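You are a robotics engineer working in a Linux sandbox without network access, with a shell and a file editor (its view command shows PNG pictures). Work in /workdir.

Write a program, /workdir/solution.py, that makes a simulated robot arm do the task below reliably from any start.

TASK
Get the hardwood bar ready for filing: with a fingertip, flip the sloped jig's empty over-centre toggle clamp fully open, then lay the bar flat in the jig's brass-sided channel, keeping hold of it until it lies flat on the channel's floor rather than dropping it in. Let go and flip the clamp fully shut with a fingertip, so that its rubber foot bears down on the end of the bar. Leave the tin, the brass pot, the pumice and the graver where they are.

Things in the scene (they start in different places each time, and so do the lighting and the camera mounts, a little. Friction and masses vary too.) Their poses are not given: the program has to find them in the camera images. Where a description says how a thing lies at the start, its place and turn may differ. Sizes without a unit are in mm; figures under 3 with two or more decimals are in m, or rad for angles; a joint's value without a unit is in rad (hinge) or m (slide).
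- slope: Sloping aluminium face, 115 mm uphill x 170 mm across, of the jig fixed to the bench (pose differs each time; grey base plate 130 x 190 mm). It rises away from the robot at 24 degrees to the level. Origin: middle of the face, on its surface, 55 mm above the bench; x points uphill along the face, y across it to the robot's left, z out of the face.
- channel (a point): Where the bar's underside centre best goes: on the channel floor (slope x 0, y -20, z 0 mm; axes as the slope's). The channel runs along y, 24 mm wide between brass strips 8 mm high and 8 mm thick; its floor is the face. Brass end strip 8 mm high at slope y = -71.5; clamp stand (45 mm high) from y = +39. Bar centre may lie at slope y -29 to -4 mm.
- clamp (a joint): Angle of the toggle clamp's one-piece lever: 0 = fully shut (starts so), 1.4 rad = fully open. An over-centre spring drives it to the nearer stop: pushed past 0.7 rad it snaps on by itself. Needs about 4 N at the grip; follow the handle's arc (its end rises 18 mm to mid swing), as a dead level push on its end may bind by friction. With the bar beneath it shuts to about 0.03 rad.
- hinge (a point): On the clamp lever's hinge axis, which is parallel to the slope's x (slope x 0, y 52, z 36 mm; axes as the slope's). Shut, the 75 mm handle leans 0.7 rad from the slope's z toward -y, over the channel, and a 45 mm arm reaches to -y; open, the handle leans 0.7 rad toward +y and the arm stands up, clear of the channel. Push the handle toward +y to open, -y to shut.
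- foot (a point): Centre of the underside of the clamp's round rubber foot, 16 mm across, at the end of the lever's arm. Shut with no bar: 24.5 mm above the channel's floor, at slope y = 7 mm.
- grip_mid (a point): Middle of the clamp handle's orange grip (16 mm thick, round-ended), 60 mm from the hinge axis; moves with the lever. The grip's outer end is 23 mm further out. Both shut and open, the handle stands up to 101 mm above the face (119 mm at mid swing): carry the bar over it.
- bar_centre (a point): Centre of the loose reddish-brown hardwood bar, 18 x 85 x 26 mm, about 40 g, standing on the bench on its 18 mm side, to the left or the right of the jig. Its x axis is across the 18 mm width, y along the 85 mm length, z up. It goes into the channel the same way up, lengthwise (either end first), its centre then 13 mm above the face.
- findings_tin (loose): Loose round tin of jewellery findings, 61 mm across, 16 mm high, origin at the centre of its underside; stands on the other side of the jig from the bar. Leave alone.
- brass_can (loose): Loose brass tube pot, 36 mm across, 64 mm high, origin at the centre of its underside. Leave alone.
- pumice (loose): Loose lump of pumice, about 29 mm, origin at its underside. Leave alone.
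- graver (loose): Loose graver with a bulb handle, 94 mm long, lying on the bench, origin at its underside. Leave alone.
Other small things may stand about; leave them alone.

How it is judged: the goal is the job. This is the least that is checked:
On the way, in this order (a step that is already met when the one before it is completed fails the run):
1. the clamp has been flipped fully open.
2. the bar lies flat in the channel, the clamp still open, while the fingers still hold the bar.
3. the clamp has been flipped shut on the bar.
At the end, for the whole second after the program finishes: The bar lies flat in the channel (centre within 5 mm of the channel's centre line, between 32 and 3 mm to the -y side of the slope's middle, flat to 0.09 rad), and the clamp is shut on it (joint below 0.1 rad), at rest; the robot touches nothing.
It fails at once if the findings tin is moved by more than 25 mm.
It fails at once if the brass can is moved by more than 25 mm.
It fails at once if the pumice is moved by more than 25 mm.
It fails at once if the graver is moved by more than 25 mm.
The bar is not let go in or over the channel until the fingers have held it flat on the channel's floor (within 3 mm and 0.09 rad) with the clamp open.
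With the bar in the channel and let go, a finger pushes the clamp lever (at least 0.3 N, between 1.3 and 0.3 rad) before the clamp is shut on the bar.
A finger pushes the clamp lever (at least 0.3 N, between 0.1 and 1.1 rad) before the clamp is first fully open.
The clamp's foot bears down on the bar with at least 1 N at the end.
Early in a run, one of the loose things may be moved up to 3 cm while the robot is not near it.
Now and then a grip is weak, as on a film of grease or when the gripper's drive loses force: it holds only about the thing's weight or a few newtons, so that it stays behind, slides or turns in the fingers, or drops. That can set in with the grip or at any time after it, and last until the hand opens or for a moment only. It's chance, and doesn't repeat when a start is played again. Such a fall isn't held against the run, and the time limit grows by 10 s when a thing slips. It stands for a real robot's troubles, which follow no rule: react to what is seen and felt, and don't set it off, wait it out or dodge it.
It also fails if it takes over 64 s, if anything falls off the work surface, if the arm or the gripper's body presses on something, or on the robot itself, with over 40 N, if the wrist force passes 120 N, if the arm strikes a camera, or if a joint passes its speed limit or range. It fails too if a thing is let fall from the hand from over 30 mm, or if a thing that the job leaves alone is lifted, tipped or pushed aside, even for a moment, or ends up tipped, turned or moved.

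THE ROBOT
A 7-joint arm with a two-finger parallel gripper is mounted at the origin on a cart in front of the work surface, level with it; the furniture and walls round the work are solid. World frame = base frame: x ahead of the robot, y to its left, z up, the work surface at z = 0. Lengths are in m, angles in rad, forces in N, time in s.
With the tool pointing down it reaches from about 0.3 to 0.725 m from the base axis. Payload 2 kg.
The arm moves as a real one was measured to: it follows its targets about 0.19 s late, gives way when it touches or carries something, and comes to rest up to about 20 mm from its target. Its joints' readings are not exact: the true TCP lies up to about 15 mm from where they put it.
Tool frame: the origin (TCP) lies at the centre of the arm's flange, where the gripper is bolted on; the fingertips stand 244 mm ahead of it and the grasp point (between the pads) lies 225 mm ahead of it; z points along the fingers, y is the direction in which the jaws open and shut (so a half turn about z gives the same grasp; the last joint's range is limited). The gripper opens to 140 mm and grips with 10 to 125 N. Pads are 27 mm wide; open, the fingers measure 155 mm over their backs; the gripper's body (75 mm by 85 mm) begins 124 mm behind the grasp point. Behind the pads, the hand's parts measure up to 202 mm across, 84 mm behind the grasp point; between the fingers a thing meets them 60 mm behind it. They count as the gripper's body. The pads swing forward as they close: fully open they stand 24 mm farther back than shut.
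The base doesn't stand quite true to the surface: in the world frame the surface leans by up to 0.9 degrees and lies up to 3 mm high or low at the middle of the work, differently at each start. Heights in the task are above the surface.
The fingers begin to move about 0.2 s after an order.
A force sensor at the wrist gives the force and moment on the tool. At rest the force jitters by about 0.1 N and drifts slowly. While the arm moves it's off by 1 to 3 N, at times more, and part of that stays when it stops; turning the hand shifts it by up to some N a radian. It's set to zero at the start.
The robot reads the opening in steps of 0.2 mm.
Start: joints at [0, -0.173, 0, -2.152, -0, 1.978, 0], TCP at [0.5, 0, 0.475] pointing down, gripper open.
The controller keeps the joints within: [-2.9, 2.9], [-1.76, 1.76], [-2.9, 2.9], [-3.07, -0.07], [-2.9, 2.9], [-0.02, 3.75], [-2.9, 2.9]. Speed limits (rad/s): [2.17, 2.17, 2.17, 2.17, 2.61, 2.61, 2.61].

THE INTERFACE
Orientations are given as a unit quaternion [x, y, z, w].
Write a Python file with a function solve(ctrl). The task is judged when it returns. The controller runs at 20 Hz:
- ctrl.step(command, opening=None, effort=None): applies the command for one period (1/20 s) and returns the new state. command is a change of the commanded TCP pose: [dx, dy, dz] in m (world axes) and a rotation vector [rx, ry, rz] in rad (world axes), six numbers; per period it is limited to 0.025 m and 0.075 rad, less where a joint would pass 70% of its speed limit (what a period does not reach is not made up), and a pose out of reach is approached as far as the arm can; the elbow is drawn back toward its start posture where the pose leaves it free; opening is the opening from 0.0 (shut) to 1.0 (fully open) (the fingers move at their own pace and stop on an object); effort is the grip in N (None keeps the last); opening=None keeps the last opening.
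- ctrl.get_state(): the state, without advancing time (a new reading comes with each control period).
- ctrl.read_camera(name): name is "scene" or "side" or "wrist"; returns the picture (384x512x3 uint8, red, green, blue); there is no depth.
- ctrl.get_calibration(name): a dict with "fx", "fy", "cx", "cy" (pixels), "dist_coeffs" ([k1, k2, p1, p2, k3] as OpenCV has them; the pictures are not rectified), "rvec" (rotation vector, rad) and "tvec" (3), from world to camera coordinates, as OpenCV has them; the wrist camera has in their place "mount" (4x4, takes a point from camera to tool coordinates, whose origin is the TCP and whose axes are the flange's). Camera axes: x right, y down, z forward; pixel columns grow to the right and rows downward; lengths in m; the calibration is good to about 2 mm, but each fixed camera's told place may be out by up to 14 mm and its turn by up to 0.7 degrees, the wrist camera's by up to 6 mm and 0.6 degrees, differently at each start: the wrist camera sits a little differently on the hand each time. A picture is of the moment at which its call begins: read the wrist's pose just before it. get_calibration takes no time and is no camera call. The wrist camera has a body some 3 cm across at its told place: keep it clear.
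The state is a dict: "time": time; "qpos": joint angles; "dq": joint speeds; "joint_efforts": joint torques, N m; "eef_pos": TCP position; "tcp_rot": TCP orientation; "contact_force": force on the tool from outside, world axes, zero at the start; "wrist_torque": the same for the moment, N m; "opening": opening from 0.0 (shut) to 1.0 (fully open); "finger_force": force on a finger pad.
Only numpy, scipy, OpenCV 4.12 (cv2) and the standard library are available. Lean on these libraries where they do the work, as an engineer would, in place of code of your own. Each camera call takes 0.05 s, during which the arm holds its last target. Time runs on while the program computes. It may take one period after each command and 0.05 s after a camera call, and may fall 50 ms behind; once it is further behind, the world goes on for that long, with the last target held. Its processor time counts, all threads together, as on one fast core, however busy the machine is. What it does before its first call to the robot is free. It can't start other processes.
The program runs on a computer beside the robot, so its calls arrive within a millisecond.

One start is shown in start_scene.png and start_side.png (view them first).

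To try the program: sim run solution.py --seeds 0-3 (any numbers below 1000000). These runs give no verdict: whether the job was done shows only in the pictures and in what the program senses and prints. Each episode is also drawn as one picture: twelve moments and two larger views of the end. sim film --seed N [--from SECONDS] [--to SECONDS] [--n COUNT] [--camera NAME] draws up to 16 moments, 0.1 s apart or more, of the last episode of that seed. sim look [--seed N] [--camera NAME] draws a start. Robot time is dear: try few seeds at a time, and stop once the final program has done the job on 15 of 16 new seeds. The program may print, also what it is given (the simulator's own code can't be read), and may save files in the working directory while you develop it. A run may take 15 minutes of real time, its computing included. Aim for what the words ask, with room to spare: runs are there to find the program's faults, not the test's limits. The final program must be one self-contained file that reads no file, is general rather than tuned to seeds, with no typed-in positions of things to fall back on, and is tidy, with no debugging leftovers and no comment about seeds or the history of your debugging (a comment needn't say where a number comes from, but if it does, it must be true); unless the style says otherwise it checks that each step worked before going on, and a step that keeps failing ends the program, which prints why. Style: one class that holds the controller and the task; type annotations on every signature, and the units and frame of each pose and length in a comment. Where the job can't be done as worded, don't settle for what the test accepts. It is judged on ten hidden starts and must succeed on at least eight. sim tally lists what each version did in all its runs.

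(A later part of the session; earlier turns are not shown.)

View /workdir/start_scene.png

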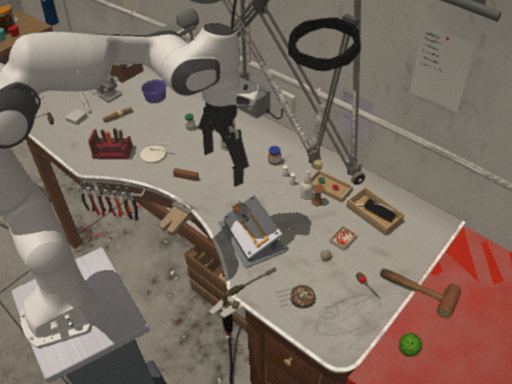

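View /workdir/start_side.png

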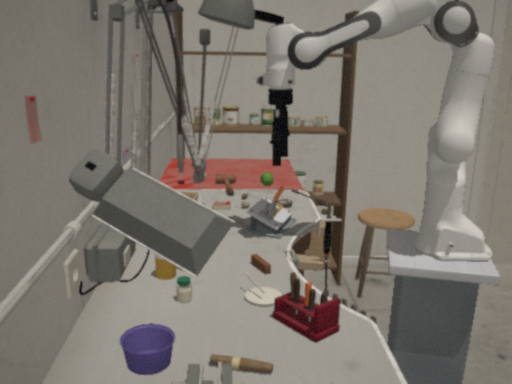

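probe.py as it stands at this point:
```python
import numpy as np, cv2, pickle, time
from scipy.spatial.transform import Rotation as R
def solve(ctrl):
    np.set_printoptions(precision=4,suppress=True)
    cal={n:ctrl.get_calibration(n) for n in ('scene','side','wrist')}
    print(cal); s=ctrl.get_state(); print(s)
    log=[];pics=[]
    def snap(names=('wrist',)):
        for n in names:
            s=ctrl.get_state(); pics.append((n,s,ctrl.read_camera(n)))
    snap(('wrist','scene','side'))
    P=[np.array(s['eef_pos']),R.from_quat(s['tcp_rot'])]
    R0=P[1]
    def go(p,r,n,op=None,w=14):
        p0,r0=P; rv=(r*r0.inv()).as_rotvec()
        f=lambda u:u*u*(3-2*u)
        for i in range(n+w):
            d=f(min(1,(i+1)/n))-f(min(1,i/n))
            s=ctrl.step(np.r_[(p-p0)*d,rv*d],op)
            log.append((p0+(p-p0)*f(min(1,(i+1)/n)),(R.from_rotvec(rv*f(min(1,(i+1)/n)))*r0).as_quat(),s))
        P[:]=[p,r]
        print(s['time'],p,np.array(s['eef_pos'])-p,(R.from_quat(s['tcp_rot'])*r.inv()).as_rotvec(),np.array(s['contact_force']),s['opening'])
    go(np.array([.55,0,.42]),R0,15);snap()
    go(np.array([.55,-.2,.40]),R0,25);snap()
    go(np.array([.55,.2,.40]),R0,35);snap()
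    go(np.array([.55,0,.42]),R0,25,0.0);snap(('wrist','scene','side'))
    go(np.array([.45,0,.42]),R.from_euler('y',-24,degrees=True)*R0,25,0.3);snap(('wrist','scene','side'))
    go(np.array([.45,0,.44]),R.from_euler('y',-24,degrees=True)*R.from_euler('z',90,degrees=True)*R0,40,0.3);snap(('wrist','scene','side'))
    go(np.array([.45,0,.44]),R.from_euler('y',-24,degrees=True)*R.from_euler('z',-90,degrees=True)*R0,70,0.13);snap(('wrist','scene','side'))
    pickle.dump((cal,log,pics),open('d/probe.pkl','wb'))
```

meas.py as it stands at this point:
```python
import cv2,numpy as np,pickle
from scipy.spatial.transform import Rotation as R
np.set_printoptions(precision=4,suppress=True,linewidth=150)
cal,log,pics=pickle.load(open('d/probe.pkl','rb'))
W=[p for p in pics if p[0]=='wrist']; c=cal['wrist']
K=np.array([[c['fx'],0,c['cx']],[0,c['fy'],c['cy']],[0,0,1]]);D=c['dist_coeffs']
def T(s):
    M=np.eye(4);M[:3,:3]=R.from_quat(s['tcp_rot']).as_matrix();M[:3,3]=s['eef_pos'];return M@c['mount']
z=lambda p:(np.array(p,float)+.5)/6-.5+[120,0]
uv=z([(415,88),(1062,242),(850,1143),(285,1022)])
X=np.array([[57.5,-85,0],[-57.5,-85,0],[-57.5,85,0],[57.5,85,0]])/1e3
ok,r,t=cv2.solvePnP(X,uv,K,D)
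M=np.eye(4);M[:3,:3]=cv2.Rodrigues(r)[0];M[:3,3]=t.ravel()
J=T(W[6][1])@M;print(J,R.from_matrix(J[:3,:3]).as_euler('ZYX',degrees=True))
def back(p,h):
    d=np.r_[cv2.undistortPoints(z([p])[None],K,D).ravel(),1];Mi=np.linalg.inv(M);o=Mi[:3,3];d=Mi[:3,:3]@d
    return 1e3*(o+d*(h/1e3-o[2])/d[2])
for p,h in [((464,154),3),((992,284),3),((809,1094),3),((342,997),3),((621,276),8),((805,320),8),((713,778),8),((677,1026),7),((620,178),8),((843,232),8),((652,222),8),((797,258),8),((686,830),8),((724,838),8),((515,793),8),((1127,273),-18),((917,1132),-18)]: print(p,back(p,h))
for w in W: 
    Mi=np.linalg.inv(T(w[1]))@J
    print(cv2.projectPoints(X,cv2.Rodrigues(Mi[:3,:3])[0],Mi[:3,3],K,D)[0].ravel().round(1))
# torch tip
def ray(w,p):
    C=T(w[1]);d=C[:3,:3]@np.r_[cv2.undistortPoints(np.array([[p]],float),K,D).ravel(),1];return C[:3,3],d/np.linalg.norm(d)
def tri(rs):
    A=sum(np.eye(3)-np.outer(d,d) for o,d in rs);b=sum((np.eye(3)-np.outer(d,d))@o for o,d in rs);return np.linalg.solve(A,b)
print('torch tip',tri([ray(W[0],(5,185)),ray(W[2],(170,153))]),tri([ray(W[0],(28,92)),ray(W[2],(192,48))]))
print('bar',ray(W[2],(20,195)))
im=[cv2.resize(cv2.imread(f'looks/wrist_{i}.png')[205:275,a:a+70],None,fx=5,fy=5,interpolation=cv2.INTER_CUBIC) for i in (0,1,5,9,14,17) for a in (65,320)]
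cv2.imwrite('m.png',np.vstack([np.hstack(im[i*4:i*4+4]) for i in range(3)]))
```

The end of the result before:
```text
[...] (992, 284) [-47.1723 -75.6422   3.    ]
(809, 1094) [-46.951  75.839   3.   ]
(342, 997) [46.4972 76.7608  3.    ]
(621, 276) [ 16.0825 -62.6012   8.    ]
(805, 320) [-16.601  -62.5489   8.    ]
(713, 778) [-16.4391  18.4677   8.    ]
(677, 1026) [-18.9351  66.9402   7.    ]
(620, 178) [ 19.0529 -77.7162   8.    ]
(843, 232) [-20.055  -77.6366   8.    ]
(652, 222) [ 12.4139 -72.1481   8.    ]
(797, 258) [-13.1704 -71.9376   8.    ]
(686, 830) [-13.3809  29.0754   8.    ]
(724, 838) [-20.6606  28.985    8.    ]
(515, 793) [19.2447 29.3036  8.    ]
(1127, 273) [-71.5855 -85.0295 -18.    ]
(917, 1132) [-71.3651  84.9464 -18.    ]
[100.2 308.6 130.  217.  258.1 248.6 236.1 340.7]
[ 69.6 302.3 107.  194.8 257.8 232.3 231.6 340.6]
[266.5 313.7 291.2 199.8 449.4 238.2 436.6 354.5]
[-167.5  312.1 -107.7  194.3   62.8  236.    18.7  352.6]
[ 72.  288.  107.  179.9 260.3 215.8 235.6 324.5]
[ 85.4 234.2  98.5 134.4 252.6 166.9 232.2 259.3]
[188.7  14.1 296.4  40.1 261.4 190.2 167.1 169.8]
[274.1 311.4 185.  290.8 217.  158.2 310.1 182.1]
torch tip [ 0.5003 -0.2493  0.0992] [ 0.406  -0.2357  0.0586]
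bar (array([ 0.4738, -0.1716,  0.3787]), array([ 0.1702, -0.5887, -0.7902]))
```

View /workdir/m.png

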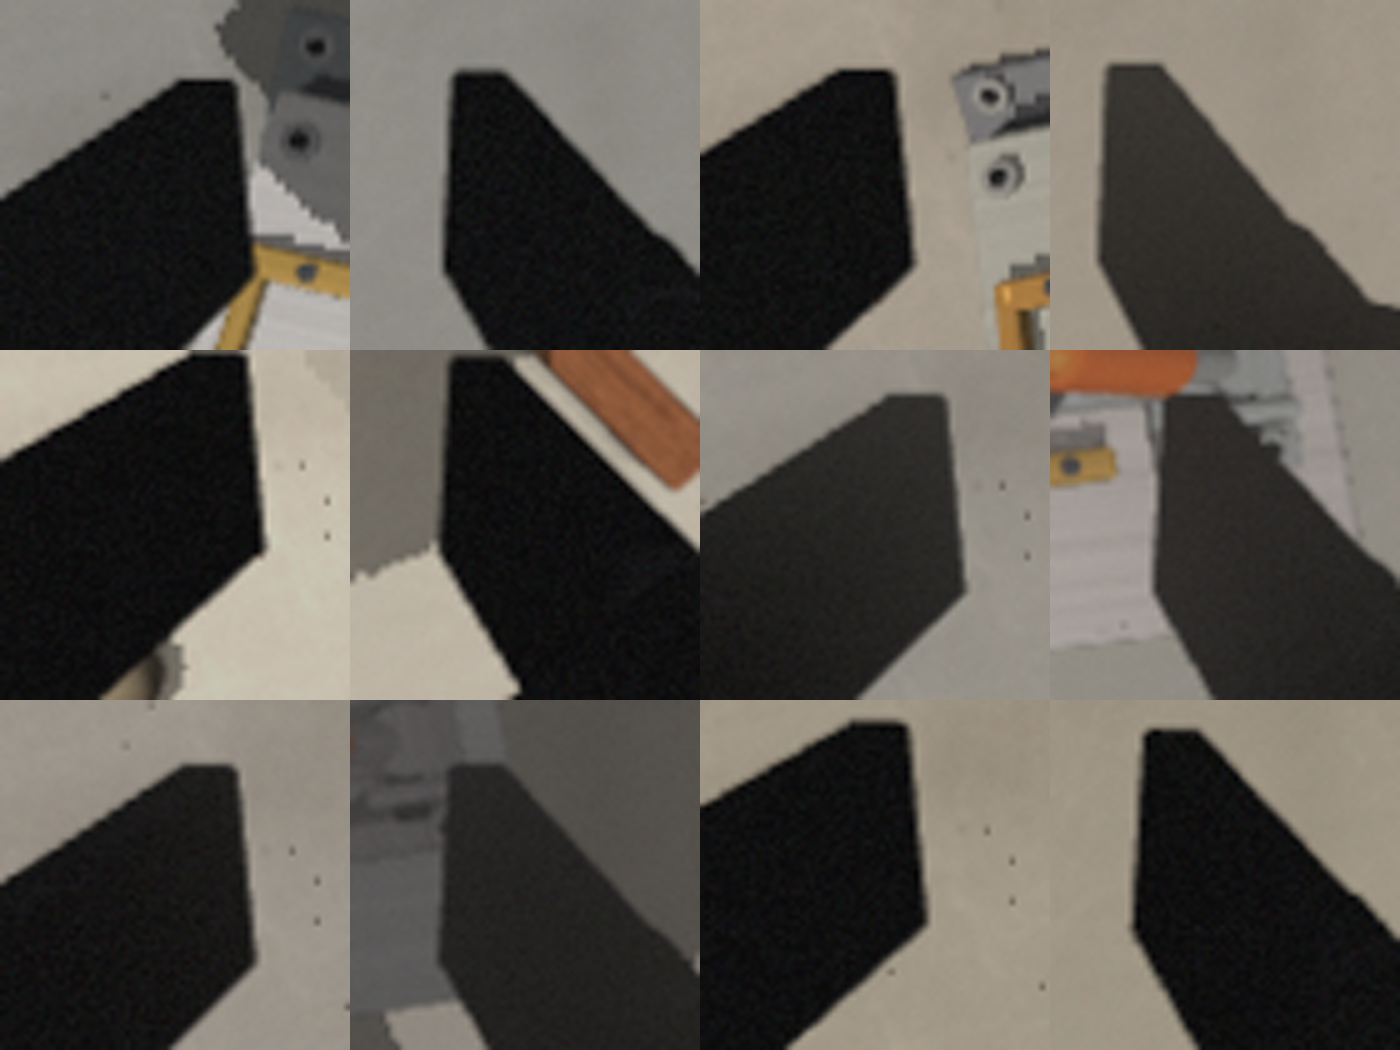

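```bash
cd /workdir; cat > col.py <<'E'
import cv2,numpy as np
rows=[]
for n in ['wrist_8','wrist_9','wrist_14','wrist_15','scene_14']:
    im=cv2.imread(f'looks/{n}.png'); f=im[:,:,::-1].astype(np.float32)
    L=np.log(cv2.GaussianBlur(f,(0,0),.6)+6); a=L[...,0]-L[...,1]; b=L[...,1]-L[...,2]
    m=f[...,1]>70; a-=np.median(a[m]); b-=np.median(b[m])
    r=np.log(f[...,0]+6); d=cv2.GaussianBlur(r,(0,0),2.2)-cv2.GaussianBlur(r,(0,0),.9)
    cm=lambda x,s:cv2.applyColorMap(np.clip(x/s*255,0,255).astype(np.uint8),cv2.COLORMAP_JET)
    rows.append(np.hstack([im,cm(a,.8),cm(b,.8),cm(d,.5)]))
cv2.imwrite('m.png',np.vstack(rows))
E
python3 col.py
```

View /workdir/m.png

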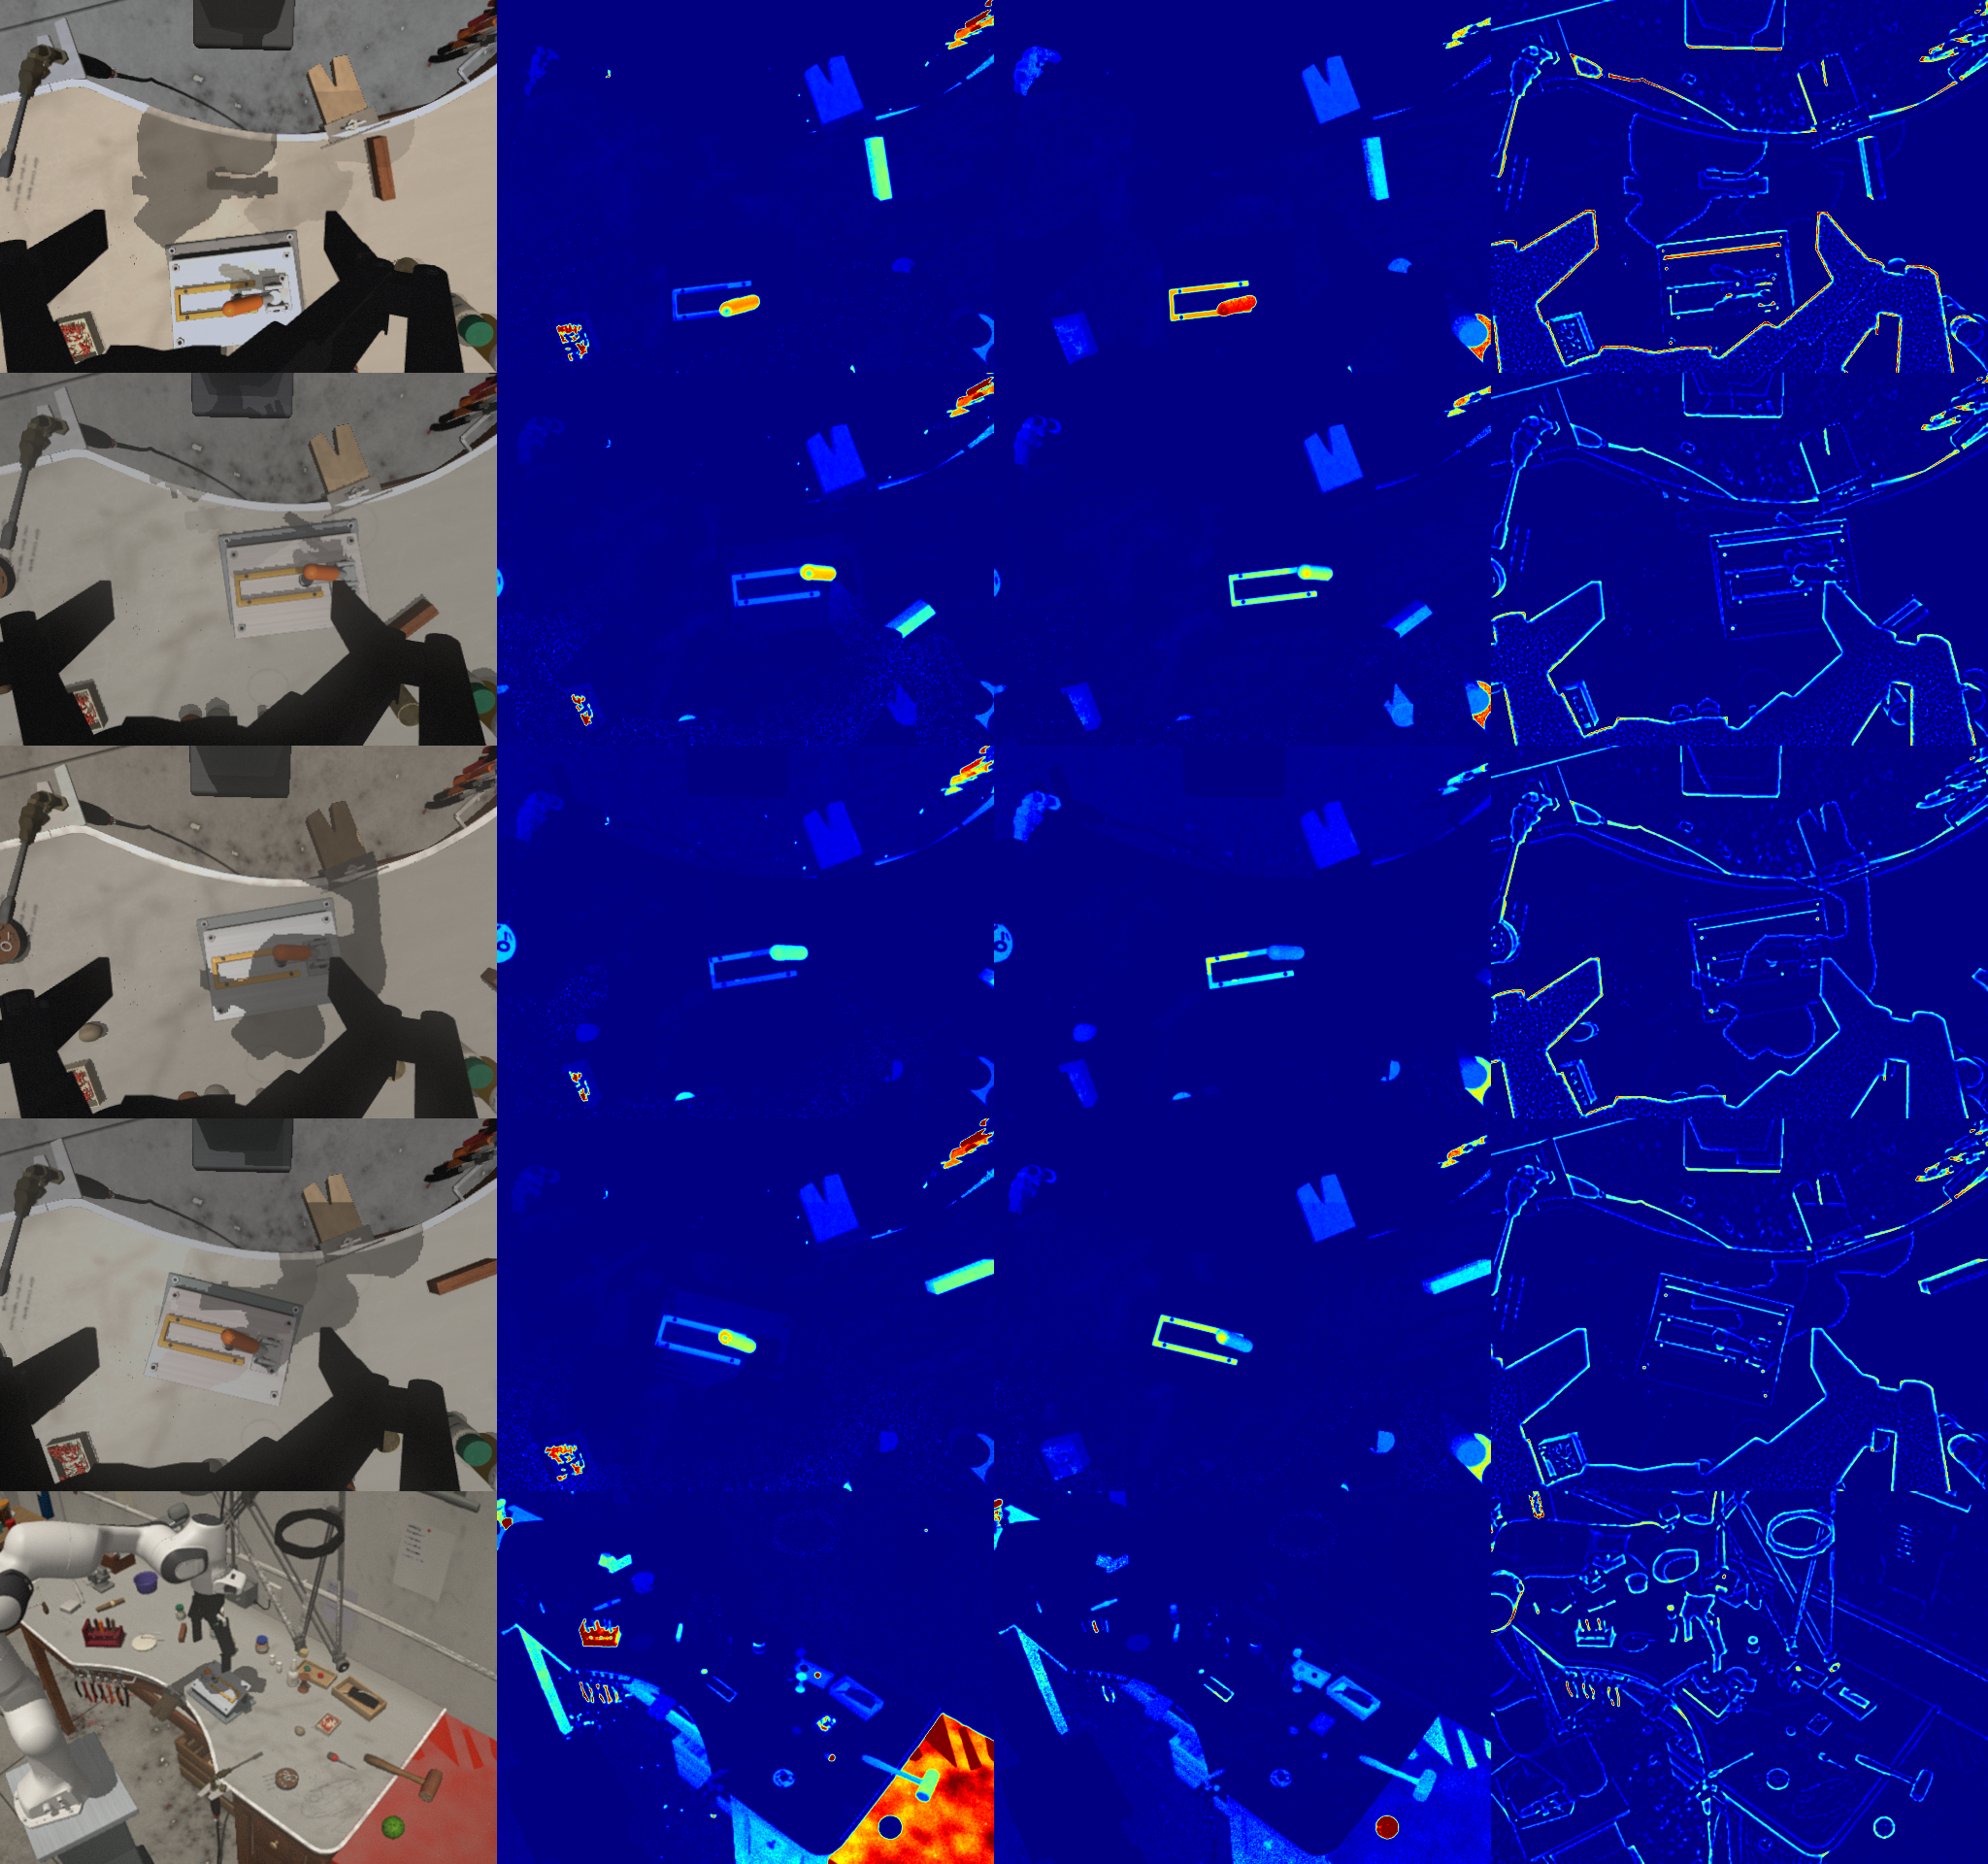

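```bash
cd /workdir; cat > vis.py <<'E'
"""Open the jig's toggle clamp, lay the hardwood bar in its channel, and shut the clamp on it.

Units are m, rad, N and s; picture coordinates are pixels. A pose is a 4x4 matrix that takes
points from a thing's own frame to the frame named in the comment. Frames:
  world  the robot's base frame, as the joint readings give it
  tool   the flange's frame: z along the fingers, y the way the jaws move
  tip    the tool frame moved forward to the shut fingertips
  slope  the middle of the jig's face: x uphill, y along the channel, z out of the face
  bar    the bar's centre: x across its width, y along its length, z up its height
"""
from collections import deque, namedtuple
from itertools import product
from typing import Any, Callable, Optional, Sequence

import cv2
import numpy as np
from scipy.optimize import least_squares
from scipy.spatial.transform import Rotation

Array = np.ndarray

# The hand (m, tool frame).
TIP_AHEAD = 0.244
FULL_GAP = 0.140
PAD_SIZE = np.array([0.027, 0.0075, 0.065])
PAD_SETBACK = 0.024  # of the fully open pads

# The jig (m and rad, slope frame unless noted).
SLOPE_TILT = np.radians(24.0)
SLOPE_HEIGHT = 0.055  # of the slope's origin above the bench
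STRIP_HEIGHT = 0.008
HINGE = np.array([0.0, 0.052, 0.036])
HANDLE_LENGTH = 0.075  # from the hinge to the centre of the grip's round end
GRIP_RADIUS = 0.008
LEVER_SHUT, LEVER_UPRIGHT, LEVER_OPEN = 0.0, 0.7, 1.4
SCREWS = np.array(
    [[x, y, 0.003] for x in (-0.047, 0.047) for y in (-0.076, 0.076)]  # on the face
    + [[x, y, 0.008] for x in (-0.016, 0.016) for y in (-0.0625, 0.0185)]  # on the strips
    + [[-0.0715, y, -0.018] for y in (-0.085, 0.085)])  # on the base plate

BAR_SIZE = np.array([0.018, 0.085, 0.026])  # m, bar frame

# A rectified picture. matrix: 3x4, world (m) to pixels; eye: the camera's centre (m, world);
# rgb: white-balanced; red, yellow: log(R/G), log(G/B); blocked: 1 where the hand is in the way.
View = namedtuple("View", "matrix eye rgb red yellow blocked")
# Points (m, the thing's frame) that were seen at the pixels, measured along the unit normals.
Sighting = namedtuple("Sighting", "view points pixels normals")


# ---------------------------------------------------------------- geometry

def make_pose(position: Sequence[float] = (0, 0, 0), turn: Sequence[float] = (0, 0, 0)) -> Array:
    """Pose from a position (m) and a rotation vector (rad), both in the parent frame."""
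    pose = np.eye(4)
    pose[:3, :3] = cv2.Rodrigues(np.asarray(turn, float))[0]
    pose[:3, 3] = position
    return pose


def transform(pose: Array, points: Array) -> Array:
    """Points (m) taken from the pose's own frame to its parent frame."""
    return points @ pose[:3, :3].T + pose[:3, 3]


def difference(pose: Array, origin: Array) -> Array:
    """Shift (m) and rotation vector (rad) from origin to pose, in their parent frame."""
    turn = Rotation.from_matrix(pose[:3, :3] @ origin[:3, :3].T).as_rotvec()
    return np.r_[pose[:3, 3] - origin[:3, 3], turn]


def displaced(pose: Array, change: Array) -> Array:
    """The pose shifted (m) and turned about its own origin (rad), along the parent's axes."""
    result = make_pose(pose[:3, 3] + change[:3], change[3:])
    result[:3, :3] = result[:3, :3] @ pose[:3, :3]
    return result


def box_corners(size: Array) -> Array:
    """Corners (m) of a box centred on its own frame."""
    return np.array(list(product((-0.5, 0.5), repeat=3))) * size


def pad_pose(side: int, gap: float) -> Array:
    """Pose (tool frame) of the centre of the pad on the +y or -y side, jaws gap (m) apart."""
    ahead = TIP_AHEAD - PAD_SETBACK * (gap / FULL_GAP) ** 2 - PAD_SIZE[2] / 2
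    return make_pose((0, side * (gap + PAD_SIZE[1]) / 2, ahead))


def handle_point(angle: float, radius: float) -> Array:
    """Point (m, slope frame) on the handle's axis, radius (m) out, at a lever angle (rad)."""
    lean = angle - LEVER_UPRIGHT
    return HINGE + radius * np.array([0.0, np.sin(lean), np.cos(lean)])


# ---------------------------------------------------------------- pictures

def make_view(picture: Array, calibration: dict, camera: Array) -> View:
    """Rectify and white-balance a picture taken by a camera at the given pose (world)."""
    lens = np.array([[calibration["fx"], 0, calibration["cx"]],
                     [0, calibration["fy"], calibration["cy"]], [0, 0, 1]])
    rgb = cv2.undistort(picture, lens, np.asarray(calibration["dist_coeffs"])).astype(np.float32)
    sample = rgb[::6, ::6].reshape(-1, 3)
    sample = sample[sample.min(axis=1) > 60]
    rgb /= np.median(sample / sample[:, 1:2], axis=0)
    logs = cv2.log(cv2.GaussianBlur(rgb, (0, 0), 0.6) + 6)
    return View(lens @ np.linalg.inv(camera)[:3], camera[:3, 3], rgb, logs[..., 0] - logs[..., 1],
                logs[..., 1] - logs[..., 2], np.zeros(picture.shape[:2], np.float32))


def project(view: View, points: Array) -> Array:
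    """Pixels of points (m, world)."""
    rays = points @ view.matrix[:, :3].T + view.matrix[:, 3]
    return rays[..., :2] / rays[..., 2:]


def cast(view: View, pixel: Array, plane: Array) -> Array:
    """Point (m, world) seen at the pixel on the xy plane of a pose (world)."""
    ray = np.linalg.solve(view.matrix[:, :3], np.r_[pixel, 1.0])
    return view.eye + ray * ((plane[:3, 3] - view.eye) @ plane[:3, 2]) / (ray @ plane[:3, 2])


def read(image: Array, pixels: Array, outside: float = 0.0) -> Array:
    """The image's interpolated values at an (n, m, 2) array of pixels."""
    return cv2.remap(image, pixels.astype(np.float32), None, cv2.INTER_LINEAR,
                     borderMode=cv2.BORDER_CONSTANT, borderValue=outside)


def paint(image: Array, pixels: Array) -> Array:
    """Set the convex hull of the pixels to 1."""
    hull = cv2.convexHull(np.round(pixels * 16).astype(np.int32))
    return cv2.fillConvexPoly(image, hull, 1, shift=4)


def block_hand(view: View, tool: Array, gap: float) -> None:
    """Mark where the fingers hide the scene; tool is a pose (world), gap the opening (m)."""
    for side in (-1, 1):
        pad = tool @ pad_pose(side, gap)
        paint(view.blocked, project(view, transform(pad, box_corners(PAD_SIZE + 0.002))))
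        knuckle = transform(pad @ make_pose((0, side * 0.015, -0.036)),
                            box_corners(np.array([0.034, 0.034, 0.028])))
        root = transform(tool @ make_pose((0, side * 0.04, 0.09)),
                         box_corners(np.array([0.04, 0.07, 0.01])))
        paint(view.blocked, project(view, np.r_[knuckle, root]))


def outline(view: View, pose: Array, size: Array) -> tuple[Array, Array]:
    """Points (m, box frame) along the outline of a box at a pose (world), and outward normals."""
    corners = box_corners(size)
    pixels = project(view, transform(pose, corners))
    ring = cv2.convexHull(pixels.astype(np.float32), returnPoints=False).ravel()
    points, normals = [np.empty((0, 3))], [np.empty((0, 2))]
    for first, second in zip(ring, np.roll(ring, -1)):
        along = pixels[second] - pixels[first]
        length = np.linalg.norm(along)
        if length > 6:
            shares = np.linspace(2.5 / length, 1 - 2.5 / length, int(np.clip(length / 3, 2, 14)))
            points.append(corners[first] + np.outer(shares, corners[second] - corners[first]))
            normals.append(np.tile([along[1] / length, -along[0] / length], (len(shares), 1)))
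    return np.concatenate(points), np.concatenate(normals)


def sight_edges(view: View, image: Array, pose: Array, points: Array, normals: Array,
                reach: float, least_drop: float) -> Sighting:
    """Where the image falls most steeply outward, within reach (pixels) of each outline point."""
    steps = np.arange(-reach - 1.25, reach + 1.26, 0.5)
    pixels = project(view, transform(pose, points))
    lines = pixels[:, None] + normals[:, None] * steps[:, None]
    profile = read(image, lines)
    drop = profile[:, :-3] - profile[:, 3:]
    drop[read(view.blocked, lines + 1.5 * normals[:, None], 1.0)[:, 3:] > 0] = -np.inf
    drop[read(view.blocked, lines, 1.0)[:, :-3] > 0] = -np.inf
    best = drop[:, 1:-1].argmax(axis=1) + 1
    before, peak, after = (drop[np.arange(len(best)), best + k] for k in (-1, 0, 1))
    good = (peak > least_drop) & (peak >= np.maximum(before, after)) & np.isfinite(before + after)
    before, peak, after = before[good], peak[good], after[good]
    offset = steps[best[good]] + 0.75 + 0.25 * (after - before) / (2 * peak - before - after + 1e-6)
    return Sighting(view, points[good], pixels[good] + normals[good] * offset[:, None],
                    normals[good])


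def misfit(pose: Array, sightings: Sequence[Sighting]) -> Array:
    """How far (pixels) each sighting lies from the thing at a pose (world)."""
    return np.concatenate([
        ((project(s.view, transform(pose, s.points)) - s.pixels) * s.normals).sum(axis=1)
        for s in sightings])


def fit_pose(prior: Array, spread: Sequence[float], start: Array, sightings: Sequence[Sighting],
             noise: float) -> Array:
    """The pose (world) that best explains the sightings, each good to noise (pixels).

    spread holds the prior's standard deviations along (m) and about (rad) its own axes.
    """
    def pose_at(scaled: Array) -> Array:
        return prior @ make_pose(*np.split(scaled * spread, 2))

    def residuals(scaled: Array) -> Array:
        errors = misfit(pose_at(scaled), sightings) / noise
        return np.r_[errors / (1 + errors ** 2 / 4) ** 0.35, scaled]  # outliers count for little

    first = difference(np.linalg.inv(prior) @ start, np.eye(4)) / spread
    return pose_at(least_squares(residuals, first, xtol=1e-3, ftol=1e-3, max_nfev=20).x)


# ---------------------------------------------------------------- the fingers

def sight_tool(view: View, tool: Array) -> Optional[Array]:
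    """Pose (world) at which the view shows the fully open hand, expected at the pose tool."""
    dark = -cv2.log(view.rgb.mean(axis=2) + 15)
    points, normals = [], []
    for side in (-1, 1):
        pad = pad_pose(side, FULL_GAP)
        rim, outward = outline(view, tool @ pad, PAD_SIZE)
        near_tip = rim[:, 2] > 0.0
        points.append(transform(pad, rim[near_tip]))
        normals.append(outward[near_tip])
    points, normals = np.concatenate(points), np.concatenate(normals)
    shifts = np.array(list(product(range(-18, 19), repeat=2)))
    pixels = project(view, transform(tool, points)) + shifts[:, None]
    contrast = read(dark, pixels - 2.5 * normals) - read(dark, pixels + 2.5 * normals)
    sighting = Sighting(view, points, pixels[np.minimum(contrast, 0.6).sum(axis=1).argmax()], normals)
    centre = make_pose(transform(np.linalg.inv(tool), view.eye))  # the camera's errors turn about it
    spread, seen = (0.004, 0.004, 0.004, 0.005, 0.005, 0.005), tool @ centre
    for image, reach, least_drop in ((dark, 5, 0.1), (dark, 2, 0.1), (-view.rgb.mean(axis=2), 1.5, 6),
                                     (None, 0, 0)):
        about_eye = sighting._replace(points=sighting.points - centre[:3, 3])
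        seen = fit_pose(tool @ centre, spread, seen, [about_eye], 0.5)
        if image is not None:
            sighting = sight_edges(view, image, seen @ np.linalg.inv(centre), points, normals,
                                   reach, least_drop)
    if np.sum(abs(misfit(seen, [about_eye])) < 0.7) < 0.6 * len(points):
        return None
    return seen @ np.linalg.inv(centre)


# ---------------------------------------------------------------- the jig

def brassiness(view: View) -> Array:
    """0 to 1: how much each pixel looks like brass."""
    return np.clip((view.yellow - np.maximum(view.red, 0)) / 0.15, 0, 1)


def strip_score(view: View, brass: Array, slopes: Array, shifts: Array) -> Array:
    """How well the brass U fits (at most 1) for each slope pose and each shift (m), in world."""
    along = np.linspace(-0.068, 0.024, 10)
    on = [[x, y] for x in (-0.016, 0.016) for y in along] + [[x, -0.075] for x in (-0.008, 0, 0.008)] * 2
    off = ([[x, y] for x in (-0.03, 0, 0.03) for y in along[1::2]]
           + [[x, y] for x in (-0.016, 0, 0.016) for y in (-0.085, 0.036)])
    points = np.c_[np.array(on + off), np.full(len(on + off), STRIP_HEIGHT)]
    weights = np.r_[np.full(len(on), 1 / len(on)), np.full(len(off), -1 / len(off))]
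    return np.array([read(brass, project(view, transform(slope, points) + shifts[:, None])) @ weights
                     for slope in slopes])


def find_jig(view: View) -> Optional[Array]:
    """Rough pose (world) of the slope, from its brass U."""
    brass = brassiness(view)
    _, _, stats, centres = cv2.connectedComponentsWithStats((brass > 0.6).astype(np.uint8))
    areas = stats[1:, cv2.CC_STAT_AREA]
    brass = cv2.GaussianBlur(brass, (0, 0), 1.0)
    slopes = np.array([make_pose((0, 0, SLOPE_HEIGHT), (0, 0, yaw)) @ make_pose(turn=(0, -SLOPE_TILT, 0))
                       for yaw in np.radians(np.arange(-40, 41, 5))])
    grid = np.array(list(product(np.arange(-0.024, 0.025, 0.004), np.arange(-0.02, 0.07, 0.004), [0])))
    best_score, best = 0.35, None
    for blob in np.argsort(-areas)[:6]:
        if areas[blob] > 60:
            spot = cast(view, centres[blob + 1], make_pose((0, 0, SLOPE_HEIGHT + STRIP_HEIGHT)))
            shifts = grid + [spot[0], spot[1], 0]
            scores = strip_score(view, brass, slopes, shifts)
            turn, shift = np.unravel_index(scores.argmax(), scores.shape)
            if scores.max() > best_score:
                best_score, best = scores.max(), make_pose(shifts[shift]) @ slopes[turn]
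    return best


def dark_dots(view: View) -> Array:
    """How much each pixel looks like the centre of a small dark dot, edges and lines left out."""
    smooth = cv2.GaussianBlur(cv2.log(view.rgb[..., 0] + 20), (0, 0), 1.5)
    xx, yy, xy = (cv2.Sobel(smooth, cv2.CV_32F, *order) for order in ((2, 0), (0, 2), (1, 1)))
    return np.maximum((xx + yy) / 2 - np.hypot((xx - yy) / 2, xy), 0) * (1 - view.blocked)


def sight_screws(view: View, dots: Array, slope: Array, reach: int) -> Sighting:
    """The screws that show within reach (pixels) of their places for a slope pose (world)."""
    points, pixels = [], []
    for screw, pixel in zip(SCREWS, project(view, transform(slope, SCREWS))):
        centre = np.round(pixel)
        if read(view.blocked, centre[None, None], 1.0) > 0:
            continue
        patch = cv2.getRectSubPix(dots, (2 * reach + 3,) * 2, tuple(centre))
        row, column = np.add(np.unravel_index(patch[1:-1, 1:-1].argmax(), (2 * reach + 1,) * 2), 1)
        peak = patch[row - 1:row + 2, column - 1:column + 2]
        if peak[1, 1] > 0.03 and peak[1, 1] >= peak.max():
            weight = cv2.moments(np.maximum(peak - 0.3 * peak[1, 1], 0))
            inner = np.array([weight["m10"], weight["m01"]]) / weight["m00"] - 1
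            points.append(screw)
            pixels.append(centre + [column - reach - 1, row - reach - 1] + inner)
    return Sighting(view, np.repeat(np.reshape(points, (-1, 3)), 2, axis=0),
                    np.repeat(np.reshape(pixels, (-1, 2)), 2, axis=0),
                    np.tile(np.eye(2), (len(points), 1)))


def refine_jig(view: View, slope: Array, slack: float, least_screws: int) -> Optional[Array]:
    """Pose (world) of the slope from its screws, given one that is good to about slack (m)."""
    dots = dark_dots(view)
    hits = cv2.dilate(np.minimum(dots / 0.08, 1), np.ones((3, 3)))
    across = np.linspace(-slack, slack, 2 * int(slack / 0.0015) + 1)
    ray = (slope[:3, 3] - view.eye) / np.linalg.norm(slope[:3, 3] - view.eye)
    shifts = np.array(list(product(across, across, (-1.5 * slack, -0.7 * slack, 0, 0.7 * slack, 1.5 * slack))))
    shifts = shifts @ np.array([slope[:3, 0], slope[:3, 1], ray])
    slopes = [slope @ make_pose(turn=(0, 0, yaw)) for yaw in np.linspace(-6, 6, 7) * slack]
    scores = np.array([read(hits, project(view, transform(s, SCREWS) + shifts[:, None])).sum(axis=1)
                       for s in slopes])
    turn, shift = np.unravel_index(scores.argmax(), scores.shape)
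    seen = make_pose(shifts[shift]) @ slopes[turn]
    for reach in (3, 2):
        sighting = sight_screws(view, dots, seen, reach)
        if len(sighting.points) < 2 * least_screws:
            return None
        seen = fit_pose(slope, np.array([1, 1, 1, 1.5, 1.5, 5]) * slack, seen, [sighting], 0.3)
    agreeing = np.sum(np.hypot(*misfit(seen, [sighting]).reshape(-1, 2).T) < 1.0)
    return seen if agreeing >= least_screws else None


def lever_angle(view: View, slope: Array) -> Optional[float]:
    """The clamp's angle (rad) from its orange grip, given the slope's pose (world)."""
    orange = np.clip((view.red - 0.15) / 0.12, 0, 1) - 0.5
    angles = np.arange(LEVER_SHUT - 0.1, LEVER_OPEN + 0.11, 0.025)
    scores = []
    for angle in angles:
        ends = transform(slope, np.array([handle_point(angle, r) for r in (0.046, HANDLE_LENGTH)]))
        rims = ends[:, None] + GRIP_RADIUS * SPHERE
        shape = paint(np.zeros_like(orange), project(view, rims.reshape(-1, 3)))
        scores.append(cv2.sumElems(shape * orange * (1 - view.blocked))[0])
    return float(angles[np.argmax(scores)]) if max(scores) > 40 else None


# ---------------------------------------------------------------- the bar

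def woodiness(view: View) -> Array:
    """0 to 1: how much each pixel looks like the reddish-brown hardwood."""
    tint = np.minimum(view.red / 0.16, (view.red - 0.6 * view.yellow) / 0.08)
    return np.clip(tint, 0, 1) * (1 - view.blocked)


def overlap(view: View, blob: Array, bar: Array) -> float:
    """Intersection over union of a mask and the visible part of the bar at a pose (world)."""
    pixels = project(view, transform(bar, box_corners(BAR_SIZE)))
    shape = paint(np.zeros_like(blob), pixels)
    x, y, width, height = cv2.boundingRect(shape)
    window = np.s_[y:y + height, x:x + width]
    shape = shape[window] * (view.blocked[window] == 0)
    both = np.count_nonzero(shape & blob[window])
    return both / max(np.count_nonzero(shape) + cv2.countNonZero(blob) - both, 1)


def find_bars(view: View, rests: Sequence[Array]) -> list[tuple[float, Array]]:
    """Rough poses (world) of whatever looks like the bar, with their overlaps, the best first.

    Each rest is a pose (world) that the bar may have, up to a shift and a turn in its xy plane.
    """
    mask = cv2.morphologyEx((woodiness(view) > 0.6).astype(np.uint8), cv2.MORPH_OPEN, np.ones((2, 2)),
                            )
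    count, labels, stats, centres = cv2.connectedComponentsWithStats(mask)
    found = []
    for label in np.flatnonzero(stats[1:, cv2.CC_STAT_AREA] > 40) + 1:
        for rest, attitude in rests:
            spot = cast(view, centres[label], rest)
            scale = np.linalg.norm(view.matrix[0, :3]) / np.linalg.norm(spot - view.eye)  # pixels/m
            area = stats[label, cv2.CC_STAT_AREA] / scale ** 2  # m^2
            if 0.3 < np.hypot(*spot[:2]) < 0.8 and spot[0] > 0.3 and 0.0005 < area < 0.004:
                blob = (labels == label).astype(np.uint8)
                plane = displaced(rest, np.r_[spot - rest[:3, 3], 0, 0, 0])
                bars = [plane @ make_pose(turn=(0, 0, yaw)) @ attitude
                        for yaw in np.radians(np.arange(0, 180, 7.5))]
                found.append(max(((overlap(view, blob, bar), bar) for bar in bars), key=lambda f: f[0]))
    return sorted(found, key=lambda f: -f[0])


def refine_bar(views: Sequence[View], bar: Array, spread: Sequence[float]) -> tuple[float, Array]:
    """Fit the bar's outline; returns the share of it that agrees, and the pose (world).

    spread: how far the given pose may be out, along (m) and about (rad) the bar's axes.
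    """
    woods = [woodiness(view) for view in views]
    tints = [view.rgb[..., 0] - view.rgb[..., 1] for view in views]
    seen = bar
    for images, reach, least_drop, noise in ((woods, 10, 0.2, 2.0), (woods, 4, 0.2, 1.0),
                                             (woods, 2, 0.2, 0.7), (tints, 1, 2, 0.7)):
        outlines = [outline(view, seen, BAR_SIZE) for view in views]
        sightings = [sight_edges(view, image, seen, *rim, reach, least_drop)
                     for view, image, rim in zip(views, images, outlines)]
        seen = fit_pose(bar, spread, seen, sightings, noise)
    agreeing = visible = 0
    for view, wood in zip(views, woods):
        points, normals = outline(view, seen, BAR_SIZE)
        pixels = project(view, transform(seen, points))
        lines = pixels[:, None] + normals[:, None] * np.array([-2.0, 2.5])[:, None]
        clear = read(view.blocked, lines, 1.0).max(axis=1) == 0
        inside, outside = read(wood, lines).T
        agreeing += np.sum(clear & (inside > outside + 0.25))
        visible += np.sum(clear)
    return agreeing / max(visible, 10), seen
SPHERE=np.array([p for p in product((-1,0,1),repeat=3) if any(p)],float); SPHERE/=np.linalg.norm(SPHERE,axis=1)[:,None]
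E
cat > t1.py <<'E'
from vis import *
import pickle,time
np.set_printoptions(precision=4,suppress=True,linewidth=170)
cal,log,pics=pickle.load(open('d/probe.pkl','rb'))
def tool(s): return make_pose(s['eef_pos'],Rotation.from_quat(s['tcp_rot']).as_rotvec())
W=[p for p in pics if p[0]=='wrist']; c=cal['wrist']; M=c['mount']
eul=lambda T:np.r_[T[:3,3]*1e3,Rotation.from_matrix(T[:3,:3]).as_euler('ZYX',degrees=True)].round(1)
for w in W[:4]:
    T=tool(w[1]);t=time.time(); v=make_view(w[2],c,T@M); t1=time.time(); S=sight_tool(v,T)
    M2=np.linalg.inv(S)@T@M; print(difference(M2,M),t1-t,time.time()-t1)
out=[]
for w in W:
    T=tool(w[1]);v=make_view(w[2],c,T@M2); block_hand(v,T,w[1]['opening']*.14)
    t=time.time();J=find_jig(v);t1=time.time()
    im=w[2][:,:,::-1].copy(); im[v.blocked>0,0]+=70
    if J is not None:
        J2=refine_jig(v,J,.008,5);t2=time.time()
        print(eul(J),None if J2 is None else (eul(J2),lever_angle(v,J2)),t1-t,t2-t1,time.time()-t2)
        if J2 is not None:
            s=sight_screws(v,dark_dots(v),J2,2);print('   ',misfit(J2,[s]).round(1))
            for p in s.pixels: cv2.circle(im,tuple(np.round(p).astype(int)),4,(0,255,0))
    t=time.time();B=find_bars(v,[(make_pose((0,0,.013)),np.eye(4))])
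    for sc,b in B[:2]:
        r=refine_bar([v],b,(.01,.01,.01,.02,.02,.2)); print('bar',sc,eul(b),r[0],eul(r[1]),time.time()-t)
    out.append(im)
cv2.imwrite('m.png',np.vstack([np.hstack(out[:4]),np.hstack(out[4:])]))
cs=cal['scene']
for i in range(24):
    im=cv2.imread(f'looks/wrist_{i}.png')[:,:,::-1].copy();T=tool(W[0][1]);v=make_view(im,c,T@M);S=sight_tool(v,T)
    if S is None: print(i,'nofingers');M2=M
    else: M2=np.linalg.inv(S)@T@M
    v=make_view(im,c,T@M2);block_hand(v,T,.14);J=find_jig(v);J2=None if J is None else refine_jig(v,J,.01,5)
    v=make_view(cv2.imread(f'looks/scene_{i}.png')[:,:,::-1].copy(),cs,np.linalg.inv(make_pose(cs['tvec'],cs['rvec'])));t=time.time()
    B=find_bars(v,[(make_pose((0,0,.013)),np.eye(4))])
    print(i,(difference(M2,M)*1e3).round(1),None if J is None else eul(J)[:4],None if J2 is None else eul(J2),[(round(s,2),eul(b)[:2].round()) for s,b in B[:2]],round(time.time()-t,2))
E
OMP_NUM_THREADS=1 python3 t1.py
```

View /workdir/m.png

```text
Traceback (most recent call last):
ValueError: not enough values to unpack (expected 2, got 0)

During handling of the above exception, another exception occurred:

Traceback (most recent call last):
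  File "/workdir/t1.py", line 10, in <module>
    M2=np.linalg.inv(S)@T@M; print(difference(M2,M),t1-t,time.time()-t1)
       ~~~~~~~~~~~~~^^^
numpy.linalg.LinAlgError: 0-dimensional array given. Array must be at least two-dimensional
```

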